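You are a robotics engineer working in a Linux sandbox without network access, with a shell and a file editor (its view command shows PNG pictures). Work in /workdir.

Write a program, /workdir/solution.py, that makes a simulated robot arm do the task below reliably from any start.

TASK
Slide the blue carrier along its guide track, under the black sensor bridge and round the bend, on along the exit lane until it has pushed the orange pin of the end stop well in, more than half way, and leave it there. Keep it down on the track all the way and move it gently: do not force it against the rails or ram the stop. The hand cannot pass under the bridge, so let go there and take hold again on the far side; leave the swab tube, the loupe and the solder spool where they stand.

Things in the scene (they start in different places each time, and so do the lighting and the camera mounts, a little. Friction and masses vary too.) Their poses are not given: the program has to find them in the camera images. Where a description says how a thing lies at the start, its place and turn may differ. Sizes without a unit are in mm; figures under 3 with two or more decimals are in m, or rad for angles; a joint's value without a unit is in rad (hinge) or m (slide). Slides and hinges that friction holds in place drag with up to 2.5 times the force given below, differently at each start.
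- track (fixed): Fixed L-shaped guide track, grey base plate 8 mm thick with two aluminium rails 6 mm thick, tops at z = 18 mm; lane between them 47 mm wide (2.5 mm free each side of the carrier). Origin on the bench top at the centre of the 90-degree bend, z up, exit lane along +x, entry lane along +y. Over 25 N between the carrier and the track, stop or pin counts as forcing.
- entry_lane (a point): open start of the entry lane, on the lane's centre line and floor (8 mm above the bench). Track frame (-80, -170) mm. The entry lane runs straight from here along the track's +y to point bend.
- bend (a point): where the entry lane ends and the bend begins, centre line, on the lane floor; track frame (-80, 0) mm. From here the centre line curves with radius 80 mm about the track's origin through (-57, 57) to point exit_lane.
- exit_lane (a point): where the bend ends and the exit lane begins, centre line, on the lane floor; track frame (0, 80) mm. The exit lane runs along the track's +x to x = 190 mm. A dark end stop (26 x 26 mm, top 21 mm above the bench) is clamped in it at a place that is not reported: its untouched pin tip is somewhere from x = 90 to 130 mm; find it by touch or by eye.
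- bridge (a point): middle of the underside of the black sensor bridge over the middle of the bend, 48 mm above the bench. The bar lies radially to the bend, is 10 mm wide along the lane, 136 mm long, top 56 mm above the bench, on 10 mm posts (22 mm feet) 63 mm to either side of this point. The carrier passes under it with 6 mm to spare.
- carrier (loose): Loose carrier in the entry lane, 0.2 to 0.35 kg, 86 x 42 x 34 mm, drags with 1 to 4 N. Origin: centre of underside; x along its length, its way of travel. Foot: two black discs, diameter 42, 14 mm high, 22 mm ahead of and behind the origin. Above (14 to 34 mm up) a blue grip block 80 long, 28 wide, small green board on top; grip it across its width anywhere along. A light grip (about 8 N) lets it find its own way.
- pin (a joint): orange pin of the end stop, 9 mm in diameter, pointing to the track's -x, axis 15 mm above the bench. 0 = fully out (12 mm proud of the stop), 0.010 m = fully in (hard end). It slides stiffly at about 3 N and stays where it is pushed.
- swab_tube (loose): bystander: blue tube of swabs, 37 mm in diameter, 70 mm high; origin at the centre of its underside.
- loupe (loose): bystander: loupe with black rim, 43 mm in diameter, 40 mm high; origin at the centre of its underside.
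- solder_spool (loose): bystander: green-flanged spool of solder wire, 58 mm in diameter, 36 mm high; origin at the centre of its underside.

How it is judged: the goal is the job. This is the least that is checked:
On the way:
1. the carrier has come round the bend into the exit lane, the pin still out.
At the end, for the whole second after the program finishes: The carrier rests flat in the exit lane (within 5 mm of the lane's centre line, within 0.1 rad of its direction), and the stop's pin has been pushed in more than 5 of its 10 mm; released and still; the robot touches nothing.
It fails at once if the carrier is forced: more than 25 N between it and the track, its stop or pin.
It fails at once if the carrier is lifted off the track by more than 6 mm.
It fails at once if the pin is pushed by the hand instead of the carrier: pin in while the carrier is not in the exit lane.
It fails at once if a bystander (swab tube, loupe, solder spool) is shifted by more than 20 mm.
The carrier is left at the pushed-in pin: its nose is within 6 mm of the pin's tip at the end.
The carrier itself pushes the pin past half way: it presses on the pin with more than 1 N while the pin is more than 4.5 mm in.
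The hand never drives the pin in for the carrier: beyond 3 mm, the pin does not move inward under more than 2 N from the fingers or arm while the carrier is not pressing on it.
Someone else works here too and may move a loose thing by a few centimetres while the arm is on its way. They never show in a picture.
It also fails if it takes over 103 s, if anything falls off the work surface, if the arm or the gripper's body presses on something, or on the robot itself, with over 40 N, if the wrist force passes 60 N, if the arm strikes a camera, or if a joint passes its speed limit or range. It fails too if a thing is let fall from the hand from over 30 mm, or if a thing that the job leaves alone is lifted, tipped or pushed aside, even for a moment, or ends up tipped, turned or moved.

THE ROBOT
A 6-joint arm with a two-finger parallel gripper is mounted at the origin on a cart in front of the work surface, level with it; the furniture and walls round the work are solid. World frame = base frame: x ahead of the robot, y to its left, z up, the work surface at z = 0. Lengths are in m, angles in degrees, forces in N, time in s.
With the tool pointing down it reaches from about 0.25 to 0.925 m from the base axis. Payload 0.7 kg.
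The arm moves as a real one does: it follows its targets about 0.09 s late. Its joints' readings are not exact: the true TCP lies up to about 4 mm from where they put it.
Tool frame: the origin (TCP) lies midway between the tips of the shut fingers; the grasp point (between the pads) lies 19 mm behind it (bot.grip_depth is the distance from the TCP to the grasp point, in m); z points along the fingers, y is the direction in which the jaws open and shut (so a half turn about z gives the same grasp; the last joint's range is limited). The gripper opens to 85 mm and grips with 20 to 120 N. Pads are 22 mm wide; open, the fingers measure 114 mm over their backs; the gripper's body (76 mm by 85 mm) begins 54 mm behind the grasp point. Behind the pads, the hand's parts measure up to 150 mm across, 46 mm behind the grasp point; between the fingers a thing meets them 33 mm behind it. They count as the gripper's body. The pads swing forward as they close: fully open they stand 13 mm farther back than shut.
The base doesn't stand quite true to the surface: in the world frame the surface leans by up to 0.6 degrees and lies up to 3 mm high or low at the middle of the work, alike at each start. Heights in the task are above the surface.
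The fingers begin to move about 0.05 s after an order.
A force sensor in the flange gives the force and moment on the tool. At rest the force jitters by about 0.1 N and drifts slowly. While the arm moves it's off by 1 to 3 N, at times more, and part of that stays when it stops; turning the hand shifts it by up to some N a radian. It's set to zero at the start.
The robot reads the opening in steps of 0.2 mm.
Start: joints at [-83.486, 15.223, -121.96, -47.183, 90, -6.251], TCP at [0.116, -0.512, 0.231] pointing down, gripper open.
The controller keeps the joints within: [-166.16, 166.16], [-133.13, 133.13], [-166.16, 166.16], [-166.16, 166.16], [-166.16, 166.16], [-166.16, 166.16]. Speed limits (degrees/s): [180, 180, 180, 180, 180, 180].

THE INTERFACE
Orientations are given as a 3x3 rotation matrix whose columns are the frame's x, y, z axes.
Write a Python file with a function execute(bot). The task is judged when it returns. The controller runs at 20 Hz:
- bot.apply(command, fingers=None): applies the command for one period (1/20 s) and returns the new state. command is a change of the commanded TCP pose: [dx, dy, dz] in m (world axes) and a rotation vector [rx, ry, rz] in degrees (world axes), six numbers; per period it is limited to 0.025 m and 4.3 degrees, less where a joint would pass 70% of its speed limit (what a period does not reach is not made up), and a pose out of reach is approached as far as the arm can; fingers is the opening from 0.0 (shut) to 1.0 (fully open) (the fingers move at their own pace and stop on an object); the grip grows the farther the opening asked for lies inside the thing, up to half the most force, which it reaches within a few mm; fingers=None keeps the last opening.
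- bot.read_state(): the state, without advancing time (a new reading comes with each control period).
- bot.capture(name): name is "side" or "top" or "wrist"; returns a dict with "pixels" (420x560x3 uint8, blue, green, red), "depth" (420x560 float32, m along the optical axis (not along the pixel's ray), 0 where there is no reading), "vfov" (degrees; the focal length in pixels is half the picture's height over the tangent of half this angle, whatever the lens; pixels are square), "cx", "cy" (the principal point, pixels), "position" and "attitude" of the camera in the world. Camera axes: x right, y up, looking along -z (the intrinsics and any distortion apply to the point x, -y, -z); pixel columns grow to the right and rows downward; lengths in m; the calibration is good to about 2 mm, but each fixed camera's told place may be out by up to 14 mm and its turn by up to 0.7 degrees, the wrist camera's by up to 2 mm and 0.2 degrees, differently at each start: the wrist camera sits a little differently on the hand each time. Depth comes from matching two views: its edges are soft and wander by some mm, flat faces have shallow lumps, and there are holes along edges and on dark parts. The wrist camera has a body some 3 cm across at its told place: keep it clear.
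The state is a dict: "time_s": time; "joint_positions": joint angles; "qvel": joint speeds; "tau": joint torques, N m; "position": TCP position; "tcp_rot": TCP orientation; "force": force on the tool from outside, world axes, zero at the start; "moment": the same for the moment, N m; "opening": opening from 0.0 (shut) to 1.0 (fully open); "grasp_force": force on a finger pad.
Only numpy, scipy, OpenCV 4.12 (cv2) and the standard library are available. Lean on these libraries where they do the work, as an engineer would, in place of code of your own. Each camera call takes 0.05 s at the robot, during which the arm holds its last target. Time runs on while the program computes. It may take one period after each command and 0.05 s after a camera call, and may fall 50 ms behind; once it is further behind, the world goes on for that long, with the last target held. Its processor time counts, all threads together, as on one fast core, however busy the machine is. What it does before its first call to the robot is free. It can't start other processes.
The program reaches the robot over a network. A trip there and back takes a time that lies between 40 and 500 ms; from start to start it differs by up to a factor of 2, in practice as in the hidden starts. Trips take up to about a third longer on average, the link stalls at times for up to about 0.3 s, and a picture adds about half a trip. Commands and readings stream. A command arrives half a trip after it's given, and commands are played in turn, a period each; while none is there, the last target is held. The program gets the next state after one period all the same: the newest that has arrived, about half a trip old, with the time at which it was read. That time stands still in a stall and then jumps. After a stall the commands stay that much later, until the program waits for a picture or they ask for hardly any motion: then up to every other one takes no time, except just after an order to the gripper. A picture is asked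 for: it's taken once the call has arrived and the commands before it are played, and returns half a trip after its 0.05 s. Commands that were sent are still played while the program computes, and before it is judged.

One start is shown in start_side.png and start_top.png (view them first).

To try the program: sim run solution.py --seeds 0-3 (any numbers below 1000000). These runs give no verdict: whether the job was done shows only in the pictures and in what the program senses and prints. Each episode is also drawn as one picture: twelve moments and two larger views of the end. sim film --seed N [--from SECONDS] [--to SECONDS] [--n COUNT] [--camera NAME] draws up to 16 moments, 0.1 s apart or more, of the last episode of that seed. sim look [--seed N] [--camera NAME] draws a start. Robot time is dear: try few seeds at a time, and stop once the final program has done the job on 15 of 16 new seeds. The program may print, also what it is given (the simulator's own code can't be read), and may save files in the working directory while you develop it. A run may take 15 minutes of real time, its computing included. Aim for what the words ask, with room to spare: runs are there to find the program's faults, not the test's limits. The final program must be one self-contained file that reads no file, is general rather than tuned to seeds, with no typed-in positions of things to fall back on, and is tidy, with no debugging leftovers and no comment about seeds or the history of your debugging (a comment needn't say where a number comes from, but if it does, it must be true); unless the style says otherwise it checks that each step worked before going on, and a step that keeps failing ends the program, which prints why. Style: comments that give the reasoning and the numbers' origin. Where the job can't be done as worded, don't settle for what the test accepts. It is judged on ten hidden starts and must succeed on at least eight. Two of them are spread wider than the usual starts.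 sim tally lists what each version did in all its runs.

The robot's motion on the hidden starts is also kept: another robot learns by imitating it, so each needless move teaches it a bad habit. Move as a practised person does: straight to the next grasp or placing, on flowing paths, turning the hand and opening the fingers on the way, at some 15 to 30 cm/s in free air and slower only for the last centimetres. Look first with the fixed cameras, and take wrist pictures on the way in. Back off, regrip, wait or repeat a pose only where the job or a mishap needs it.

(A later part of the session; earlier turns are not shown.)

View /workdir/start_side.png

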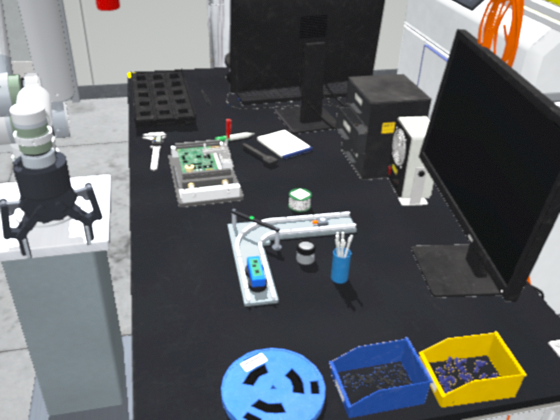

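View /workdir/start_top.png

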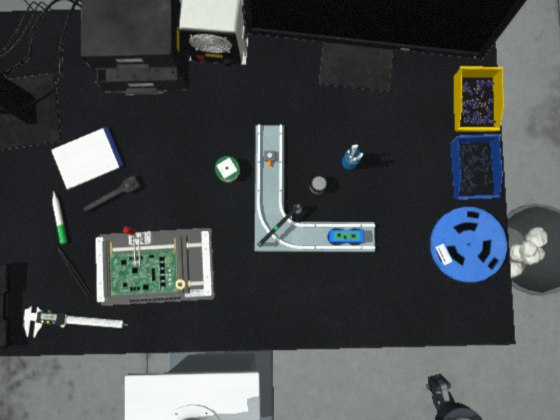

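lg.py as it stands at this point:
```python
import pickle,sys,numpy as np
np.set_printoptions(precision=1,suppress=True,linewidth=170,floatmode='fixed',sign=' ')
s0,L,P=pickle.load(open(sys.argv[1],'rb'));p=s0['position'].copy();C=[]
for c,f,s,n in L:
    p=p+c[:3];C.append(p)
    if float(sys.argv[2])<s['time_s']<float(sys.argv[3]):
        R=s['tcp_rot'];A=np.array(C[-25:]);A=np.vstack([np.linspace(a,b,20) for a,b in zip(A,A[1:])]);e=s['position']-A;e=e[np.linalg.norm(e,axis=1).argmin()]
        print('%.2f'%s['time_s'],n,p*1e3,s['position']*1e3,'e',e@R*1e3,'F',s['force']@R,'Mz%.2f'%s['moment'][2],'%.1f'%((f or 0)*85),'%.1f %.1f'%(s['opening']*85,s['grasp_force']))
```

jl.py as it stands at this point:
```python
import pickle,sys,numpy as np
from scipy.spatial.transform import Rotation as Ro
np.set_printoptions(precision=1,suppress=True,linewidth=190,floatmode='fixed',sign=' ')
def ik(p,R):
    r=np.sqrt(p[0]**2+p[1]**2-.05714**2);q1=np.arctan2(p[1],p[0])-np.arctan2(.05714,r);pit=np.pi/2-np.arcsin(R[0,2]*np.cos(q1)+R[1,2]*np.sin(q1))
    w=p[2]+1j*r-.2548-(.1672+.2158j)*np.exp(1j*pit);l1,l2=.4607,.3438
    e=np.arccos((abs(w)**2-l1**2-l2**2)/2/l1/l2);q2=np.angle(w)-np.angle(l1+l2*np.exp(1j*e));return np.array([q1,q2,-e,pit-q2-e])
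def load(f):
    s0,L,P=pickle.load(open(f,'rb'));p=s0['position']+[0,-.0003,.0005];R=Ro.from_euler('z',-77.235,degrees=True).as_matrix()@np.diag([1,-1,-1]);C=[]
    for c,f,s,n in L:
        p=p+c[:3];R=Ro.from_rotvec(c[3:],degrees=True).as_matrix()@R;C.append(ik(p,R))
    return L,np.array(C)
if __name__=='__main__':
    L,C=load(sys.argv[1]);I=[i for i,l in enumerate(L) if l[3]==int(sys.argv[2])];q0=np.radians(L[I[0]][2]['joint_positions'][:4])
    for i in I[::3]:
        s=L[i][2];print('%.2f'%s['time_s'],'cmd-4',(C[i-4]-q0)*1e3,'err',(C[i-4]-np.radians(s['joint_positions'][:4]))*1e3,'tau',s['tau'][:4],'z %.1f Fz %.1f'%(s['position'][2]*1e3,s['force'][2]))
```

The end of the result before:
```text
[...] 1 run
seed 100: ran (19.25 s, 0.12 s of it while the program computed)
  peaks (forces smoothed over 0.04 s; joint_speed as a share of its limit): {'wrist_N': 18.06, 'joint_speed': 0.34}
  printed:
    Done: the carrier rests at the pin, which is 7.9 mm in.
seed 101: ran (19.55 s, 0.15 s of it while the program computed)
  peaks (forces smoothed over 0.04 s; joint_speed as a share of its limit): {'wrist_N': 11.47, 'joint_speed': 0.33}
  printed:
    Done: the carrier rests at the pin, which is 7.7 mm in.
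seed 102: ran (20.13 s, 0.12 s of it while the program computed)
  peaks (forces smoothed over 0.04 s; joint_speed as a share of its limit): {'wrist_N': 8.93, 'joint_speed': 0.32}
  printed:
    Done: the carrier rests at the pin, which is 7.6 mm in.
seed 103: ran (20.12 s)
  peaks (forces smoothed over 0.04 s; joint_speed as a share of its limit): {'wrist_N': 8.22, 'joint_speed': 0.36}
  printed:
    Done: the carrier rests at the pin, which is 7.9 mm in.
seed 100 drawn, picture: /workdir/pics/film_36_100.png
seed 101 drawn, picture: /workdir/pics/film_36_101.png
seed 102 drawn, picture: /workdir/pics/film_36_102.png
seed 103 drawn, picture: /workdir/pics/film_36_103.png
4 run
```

```bash
cd /workdir; sim run dev.py --seeds 100 | tee out.txt; f=$(grep -o 'data/r_.*pkl' out.txt); python3 lg.py $f 3 19 > l.txt; python3 - <<'E'
import re
L=open('l.txt').read().splitlines();z=[abs(float(re.search(r'F \[(.*?)\]',l).group(1).split()[2])) for l in L];i=z.index(max(z));print('\n'.join(L[max(0,i-22):i+16]))
E
```

View /workdir/pics/film_36_100.png

```text
seed 100: ran (19.12 s)
  peaks (forces smoothed over 0.04 s; joint_speed as a share of its limit): {'wrist_N': 18.87, 'joint_speed': 0.34}
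  printed:
    t3.03 {'search': True} o [ 473.5 -184.4] yaw -9.75 st -92.9 grip [-30.   0.] bz -1.8 err [-0.8 -0.5  0.8] op 47.9 gf 0.0 cpu 0.09
    t4.58 {} o [ 473.5 -184.7] yaw -9.99 st -94.5 grip [-30.   0.] bz -0.7 err [ 0.2 -0.6  0.6] op 47.9 gf 0.0 cpu 0.07
    t5.22 {'holding': True} o [ 473.6 -184.7] yaw -10.00 st -94.5 grip [-28.8  -1. ] bz -0.6 err [ 0.1 -0.4  0.6] op 27.7 gf 8.4 cpu 0.05
       slide Fmin [-0.6 -1.3 -0.5] mean [ 1.8 -0.1  3.2] max [ 3.6  1.6 14.5] dz -0.2 0.0 trim [-0.5  1.1 -0.2]
    t9.00 {} o [ 471.9 -184.1] yaw -10.48 st 63.4 grip [-28.8  -1. ] bz 0.0 err [-2.5  1.2 -1.7] op 42.0 gf 0.0 cpu 0.07
    t10.88 {} o [ 472.3 -184.6] yaw -10.11 st 62.9 grip [30. -1.] bz 0.1 err [ 0.5 -0.   0.6] op 42.0 gf 0.0 cpu 0.07
    t11.50 {'holding': True} o [ 472.3 -184.5] yaw -10.15 st 62.8 grip [31.4 -0.7] bz 0.1 err [ 0.7 -0.   0.7] op 27.7 gf 8.3 cpu 0.05
       slide Fmin [-1.2 -2.  -4.8] mean [ 1.6 -0.2  2.1] max [ 5.2  1.9 12.8] dz -0.1 1.8 trim [ 0.8 -0.3  5.5]
    t14.22 {'holding': True} o [ 472.9 -183.1] yaw -9.89 st 164.6 grip [31.9 -0.9] bz -0.2 err [ 0.3 -0.3  0.8] op 27.7 gf 8.6 cpu 0.06
       slide Fmin [ 0.6 -0.5  0.8] mean [4.  0.5 3.4] max [8.4 1.5 9.4] dz -0.1 0.0 trim [0.2 0.6 0.4]
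    t16.66 {'holding': True} o [ 472.8 -183.1] yaw -9.96 st 206.3 grip [31.8 -0.8] bz -0.2 err [-1.9  0.2 -0.9] op 27.7 gf 8.8 cpu 0.06
    t17.77 {} o [ 473.  -183.7] yaw -9.78 st 206.2 grip [31.8 -0.8] bz -0.5 err [-0.  -0.3  0.3] op 42.0 gf 0.0 cpu 0.03
    Done: the carrier rests at the pin, which is 7.7 mm in.
    data/r_355546.pkl
seed 100 drawn, picture: /workdir/pics/film_37_100.png
1 run
7.62 4 [ 393.2 -173.2   25.0] [ 391.8 -183.6   25.4] e [-0.1 -0.1 -0.4] F [ 2.2 -0.4 -3.8] Mz0.05 0.0 27.7 8.8
7.67 4 [ 393.5 -170.7   25.1] [ 392.0 -181.2   25.4] e [-0.1 -0.1 -0.4] F [ 2.5 -1.9 -4.0] Mz0.05 0.0 27.7 8.8
7.72 4 [ 394.0 -168.3   25.1] [ 392.3 -178.7   25.4] e [-0.1 -0.1 -0.4] F [ 3.2 -1.4 -4.0] Mz0.04 0.0 27.7 8.8
7.77 4 [ 394.6 -165.8   25.1] [ 392.5 -176.6   25.4] e [-0.1 -0.2 -0.4] F [ 2.5 -1.1 -4.1] Mz0.04 0.0 27.7 8.8
7.83 4 [ 395.2 -163.4   25.1] [ 392.9 -173.7   25.4] e [-0.1 -0.2 -0.4] F [ 2.5 -1.4 -4.4] Mz0.04 0.0 27.7 8.8
7.87 4 [ 395.9 -161.0   25.1] [ 393.1 -171.6   25.4] e [-0.1 -0.2 -0.4] F [ 2.1 -1.6 -4.8] Mz0.05 0.0 27.7 8.8
7.92 4 [ 396.6 -158.6   25.2] [ 393.6 -169.2   25.4] e [-0.1 -0.2 -0.4] F [ 3.2 -1.2 -5.2] Mz0.03 0.0 27.7 8.8
7.97 4 [ 397.5 -156.3   25.3] [ 394.1 -166.7   25.4] e [-0.2 -0.2 -0.4] F [ 3.3 -1.8 -4.8] Mz0.03 0.0 27.7 8.8
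8.03 4 [ 399.3 -154.5   25.8] [ 394.7 -163.9   25.4] e [-0.2 -0.3 -0.4] F [ 3.6 -3.1 -4.3] Mz0.04 0.0 27.7 8.8
8.07 4 [ 401.2 -152.6   26.5] [ 395.4 -161.5   25.5] e [-0.2 -0.3 -0.3] F [ 1.5 -2.2 -4.6] Mz0.04 0.0 27.7 8.8
8.12 4 [ 402.9 -150.7   27.0] [ 396.0 -159.5   25.5] e [-0.1 -0.4 -0.3] F [ 2.4 -2.3 -4.1] Mz0.05 0.0 27.7 8.8
8.18 4 [ 404.5 -148.8   27.5] [ 397.0 -156.7   25.5] e [-0.2 -0.3 -0.2] F [ 2.7 -2.5 -4.9] Mz0.03 0.0 27.7 8.8
8.22 4 [ 406.1 -146.8   27.8] [ 397.9 -154.4   25.5] e [ 0.1 -1.1  0.2] F [ 1.9 -1.4 -6.7] Mz0.04 0.0 27.7 8.9
8.28 4 [ 406.7 -144.3   27.5] [ 398.8 -152.1   25.5] e [ 0.2 -2.1  0.6] F [ 1.7 -1.1 -6.5] Mz0.04 0.0 27.7 9.0
8.32 4 [ 407.2 -142.2   27.1] [ 399.6 -149.8   25.5] e [ 0.1 -3.1  1.2] F [ 0.7 -1.0 -7.0] Mz0.04 0.0 27.7 9.0
8.38 4 [ 407.7 -140.5   26.8] [ 400.5 -147.4   25.5] e [-0.4 -3.9  1.7] F [ 0.8 -0.9 -7.3] Mz0.04 0.0 27.7 9.1
8.42 4 [ 408.0 -139.3   26.6] [ 401.4 -145.5   25.5] e [-0.5 -4.5  2.0] F [ 2.6 -2.2 -4.9] Mz0.04 0.0 27.7 9.0
8.47 4 [ 408.1 -138.6   26.3] [ 402.5 -143.0   25.5] e [-2.9 -3.2  1.9] F [  1.0  -1.1 -10.2] Mz0.04 0.0 27.7 9.5
8.52 4 [ 408.1 -138.3   26.3] [ 403.3 -141.4   25.5] e [-2.7 -3.0  1.6] F [  1.4  -1.3 -11.9] Mz0.03 0.0 27.7 9.6
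8.57 4 [ 408.1 -138.3   26.3] [ 404.2 -139.5   25.4] e [-2.5 -2.7  1.3] F [  0.4  -2.6 -15.5] Mz0.05 0.0 27.7 10.1
8.62 4 [ 407.9 -138.2   26.2] [ 404.8 -138.4   25.4] e [-2.7 -1.7  0.8] F [ -0.9  -1.9 -16.8] Mz0.04 42.0 27.7 10.3
8.68 4 [ 407.8 -138.2   26.1] [ 405.1 -137.7   25.4] e [-2.0 -1.9  0.7] F [ -0.3  -2.2 -18.6] Mz0.05 42.0 27.7 10.5
8.72 4 [ 407.7 -138.1   26.1] [ 405.3 -137.4   25.4] e [-1.7 -2.0  0.7] F [ -0.4  -2.0 -19.5] Mz0.04 42.0 27.7 10.6
8.78 4 [ 407.7 -138.1   26.0] [ 404.7 -136.9   24.8] e [-1.8 -2.7  1.2] F [ 3.8 -2.6  1.4] Mz-0.00 42.0 30.1 0.0
9.05 5 [ 407.6 -138.1   26.2] [ 405.5 -137.1   24.4] e [-1.2 -2.1  1.6] F [ 4.2 -3.4 -0.9] Mz0.02 0.0 42.0 0.0
9.10 5 [ 407.6 -138.1   27.1] [ 406.0 -137.3   24.8] e [-0.9 -1.6  1.2] F [ 3.2 -3.6 -0.8] Mz0.01 0.0 42.0 0.0
9.14 5 [ 407.6 -138.0   29.4] [ 406.4 -137.5   25.2] e [-0.7 -1.2  0.9] F [ 3.2 -2.9 -0.2] Mz0.00 0.0 42.0 0.0
9.20 5 [ 407.5 -138.0   33.3] [ 406.8 -137.7   25.6] e [-0.5 -0.9  0.4] F [ 3.8 -2.6 -0.8] Mz0.01 0.0 42.0 0.0
9.25 5 [ 407.5 -138.0   39.1] [ 406.9 -137.7   26.0] e [-0.4 -0.7  0.2] F [ 4.3 -3.0 -0.6] Mz0.01 0.0 42.0 0.0
9.30 5 [ 407.5 -138.0   46.1] [ 406.9 -137.7   26.8] e [-0.4 -0.7  0.0] F [ 3.4 -2.2  0.5] Mz0.02 0.0 42.0 0.0
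9.35 5 [ 407.6 -137.9   53.8] [ 406.8 -137.6   28.7] e [-0.4 -0.8  0.0] F [ 4.3 -2.8  1.6] Mz0.01 0.0 42.0 0.0
9.39 5 [ 408.0 -137.6   61.2] [ 406.7 -137.6   31.5] e [-0.4 -0.8 -0.0] F [ 4.5 -3.0  0.9] Mz0.01 0.0 42.0 0.0
9.43 5 [ 409.3 -136.7   67.6] [ 406.8 -137.6   35.5] e [-0.4 -0.8 -0.1] F [ 3.9 -2.1 -0.9] Mz0.01 0.0 42.0 0.0
9.50 5 [ 411.9 -134.8   72.5] [ 406.7 -137.6   44.1] e [-0.5 -0.8  0.2] F [ 4.3 -4.5  0.4] Mz0.02 0.0 42.0 0.0
9.55 5 [ 415.8 -132.0   75.6] [ 406.8 -137.6   51.7] e [-0.4 -0.7  0.1] F [ 5.0 -2.4  1.1] Mz0.01 0.0 42.0 0.0
9.60 5 [ 421.0 -128.2   77.3] [ 407.5 -137.7   59.5] e [-0.3 -0.2 -0.2] F [ 5.0 -2.8  0.4] Mz0.01 0.0 42.0 0.0
9.65 5 [ 427.0 -123.9   77.9] [ 409.0 -137.2   66.6] e [-0.3  0.2  0.0] F [ 2.7 -3.0 -1.0] Mz0.00 0.0 42.0 0.0
9.69 5 [ 433.3 -119.3   78.0] [ 411.1 -136.0   71.5] e [-0.5  0.5 -0.3] F [ 3.0 -2.5 -1.1] Mz0.02 0.0 42.0 0.0
```

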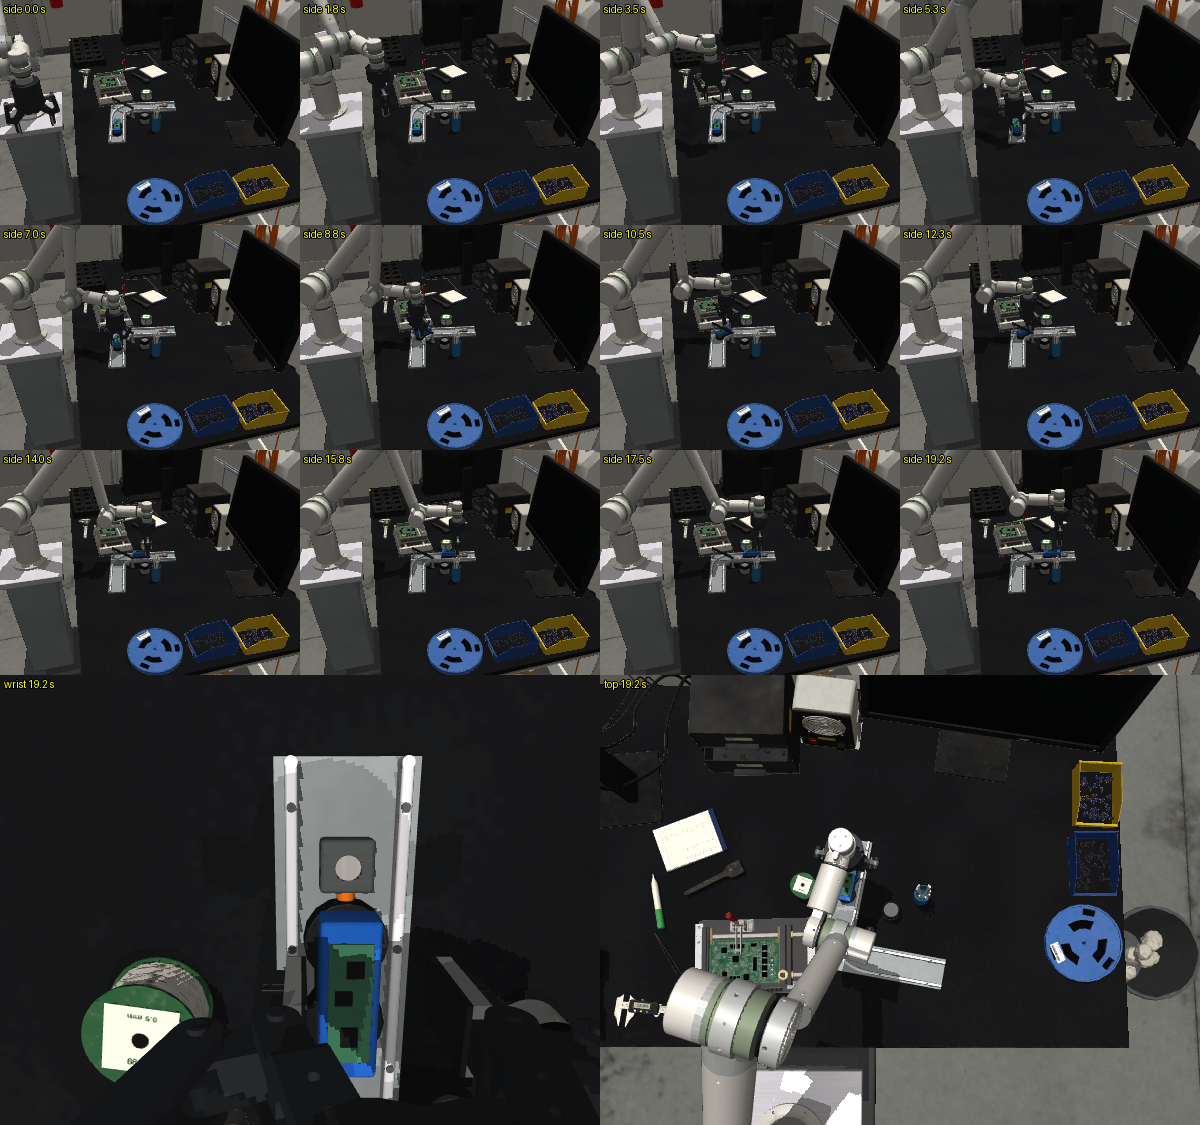

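```bash
cd /workdir; cat > idn5.py <<'E'
from jl import *
import cv2
D=[]
for f in ['data/r_355546.pkl','data/r_389575.pkl','data/r_361445.pkl','old/r_375237.pkl']:
    L,C=load(f)
    for n in(4,7):
        I=np.array([i for i,l in enumerate(L) if l[3]==n])
        T=np.array([L[i][2]['time_s'] for i in I]);Tc=.05*np.arange(len(I));Tc+=np.median(T-Tc)
        Q=np.radians([L[i][2]['joint_positions'][:4] for i in I]);U=np.array([L[i][2]['tau'][:4] for i in I]);F=np.array([L[i][2]['force']-L[I[0]-6][2]['force'] for i in I])
        e=2.6+9.7*np.sin(Q[:,1]-Q[:,2]);U=U-np.c_[0*e,-28.5*np.sin(Q[:,1])-e,e,0*e-2.5]
        h=np.unwrap([np.arctan2(L[i][2]['tcp_rot'][1,0],L[i][2]['tcp_rot'][0,0]) for i in I]);hc=h[0]+np.radians(np.cumsum([L[i][0][5] for i in I]))
        ds=np.arange(.1,.5,.005);m=(h-h[0]<-.25)&(h-h[0]>-.65);d=ds[np.argmin([np.median(abs(np.interp(T-d,Tc,hc)-h)[m]) for d in ds])];print(d)
        E=np.column_stack([np.interp(T-d,Tc,C[I,j]) for j in range(4)])-Q;D.append((E*1e3,U,F))
E,U,F=[np.vstack([d[k] for d in D]) for k in range(3)];X=np.linspace(0,1899,len(E));im=np.full((1500,1900,3),255,'u1')
pl=lambda y,v,c:cv2.polylines(im,[np.c_[X,y-v].astype('i4')],0,c)
for j in range(4):
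    fr=[6.8,9.3,4.3,1.06][j];kp=[1.3,1.9,1.2,.48][j];y=150+300*j;pl(y,0*X,(200,200,200))
    pl(y,U[:,j]/fr*70,(0,0,0));pl(y,(U[:,j]-kp*E[:,j])/fr*70,(0,0,255))
pl(1420,0*X,(200,200,200));pl(1420,F[:,2]*10,(255,0,0));pl(1420,np.hypot(F[:,0],F[:,1])*10,(0,150,0))
for k in np.cumsum([len(d[0]) for d in D])[:-1]:cv2.line(im,(int(X[k]),0),(int(X[k]),1500),(0,200,0))
cv2.imwrite('m.png',im)
E
python3 idn5.py
```

View /workdir/m.png

```text
0.2100000000000001
0.1950000000000001
0.2550000000000001
0.2200000000000001
0.2650000000000001
0.24500000000000013
0.2000000000000001
0.18500000000000008
```

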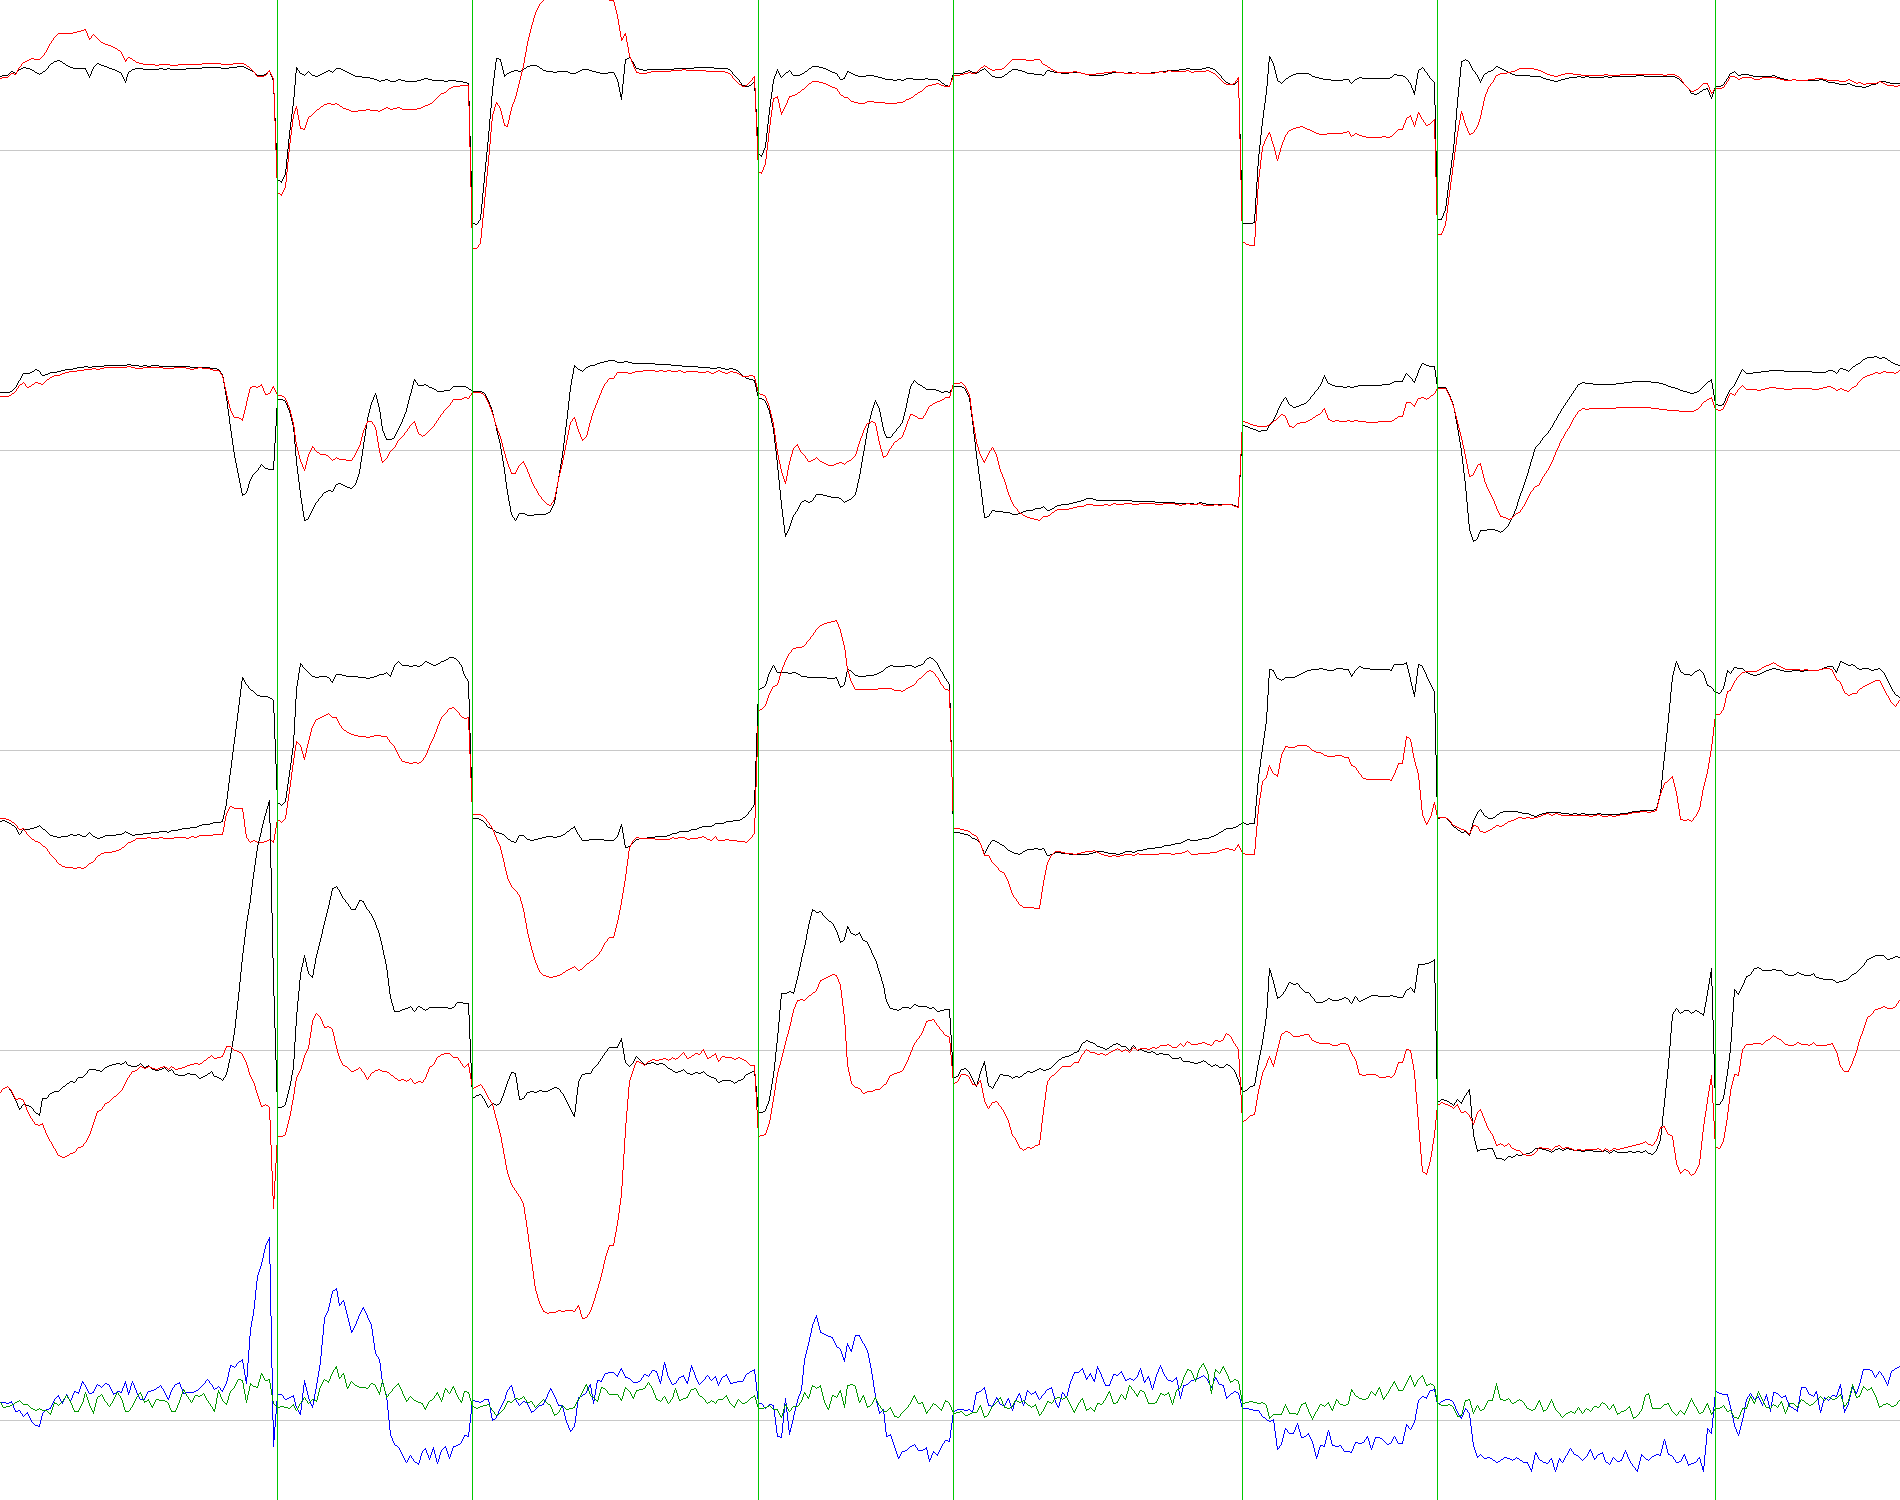

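```bash
cd /workdir; cat > idn6.py <<'E'
from jl import *
import glob
D=[]
for f in glob.glob('data/r_*')+glob.glob('old/r_*'):
    L,C=load(f)
    for n in(4,7):
        I=np.array([i for i,l in enumerate(L) if l[3]==n])
        if len(I)<40:continue
        I=I[:60 if n==4 else 25]
        T=np.array([L[i][2]['time_s'] for i in I]);Tc=.05*np.arange(len(I));Tc+=np.median(T-Tc)
        Q=np.radians([L[i][2]['joint_positions'][:4] for i in I]);U=np.array([L[i][2]['tau'][1] for i in I])+28.5*np.sin(Q[:,1])+2.6+9.7*np.sin(Q[:,1]-Q[:,2])
        D.append((T,Tc,C[I,1],Q[:,1],U,abs(np.radians([L[i][2]['qvel'] for i in I])).max(1)))
for th in(0,.08,.12,.15,.18,.21,.25,.3,.4,9):
    r=[]
    for T,Tc,C,Q,U,V in D:
        b=[]
        for d in np.arange(.14,.3,.02):
            e=(np.interp(T-d,Tc,C)-Q)*1e3;I=U[0]-1.9*e[0];y=[]
            for k in range(len(e)):I=np.clip(I+9.3*.05*e[k]*(V[k]<th),-11.5,11.5);y.append(I+1.9*e[k])
            b.append(np.mean(abs(y-U)))
        r.append(min(b))
    print(th,round(np.mean(r),2))
E
python3 idn6.py
```

```text
0 5.56
0.08 2.7
0.12 1.86
0.15 1.52
0.18 1.51
0.21 1.43
0.25 1.36
0.3 1.38
0.4 1.88
9 2.53
```

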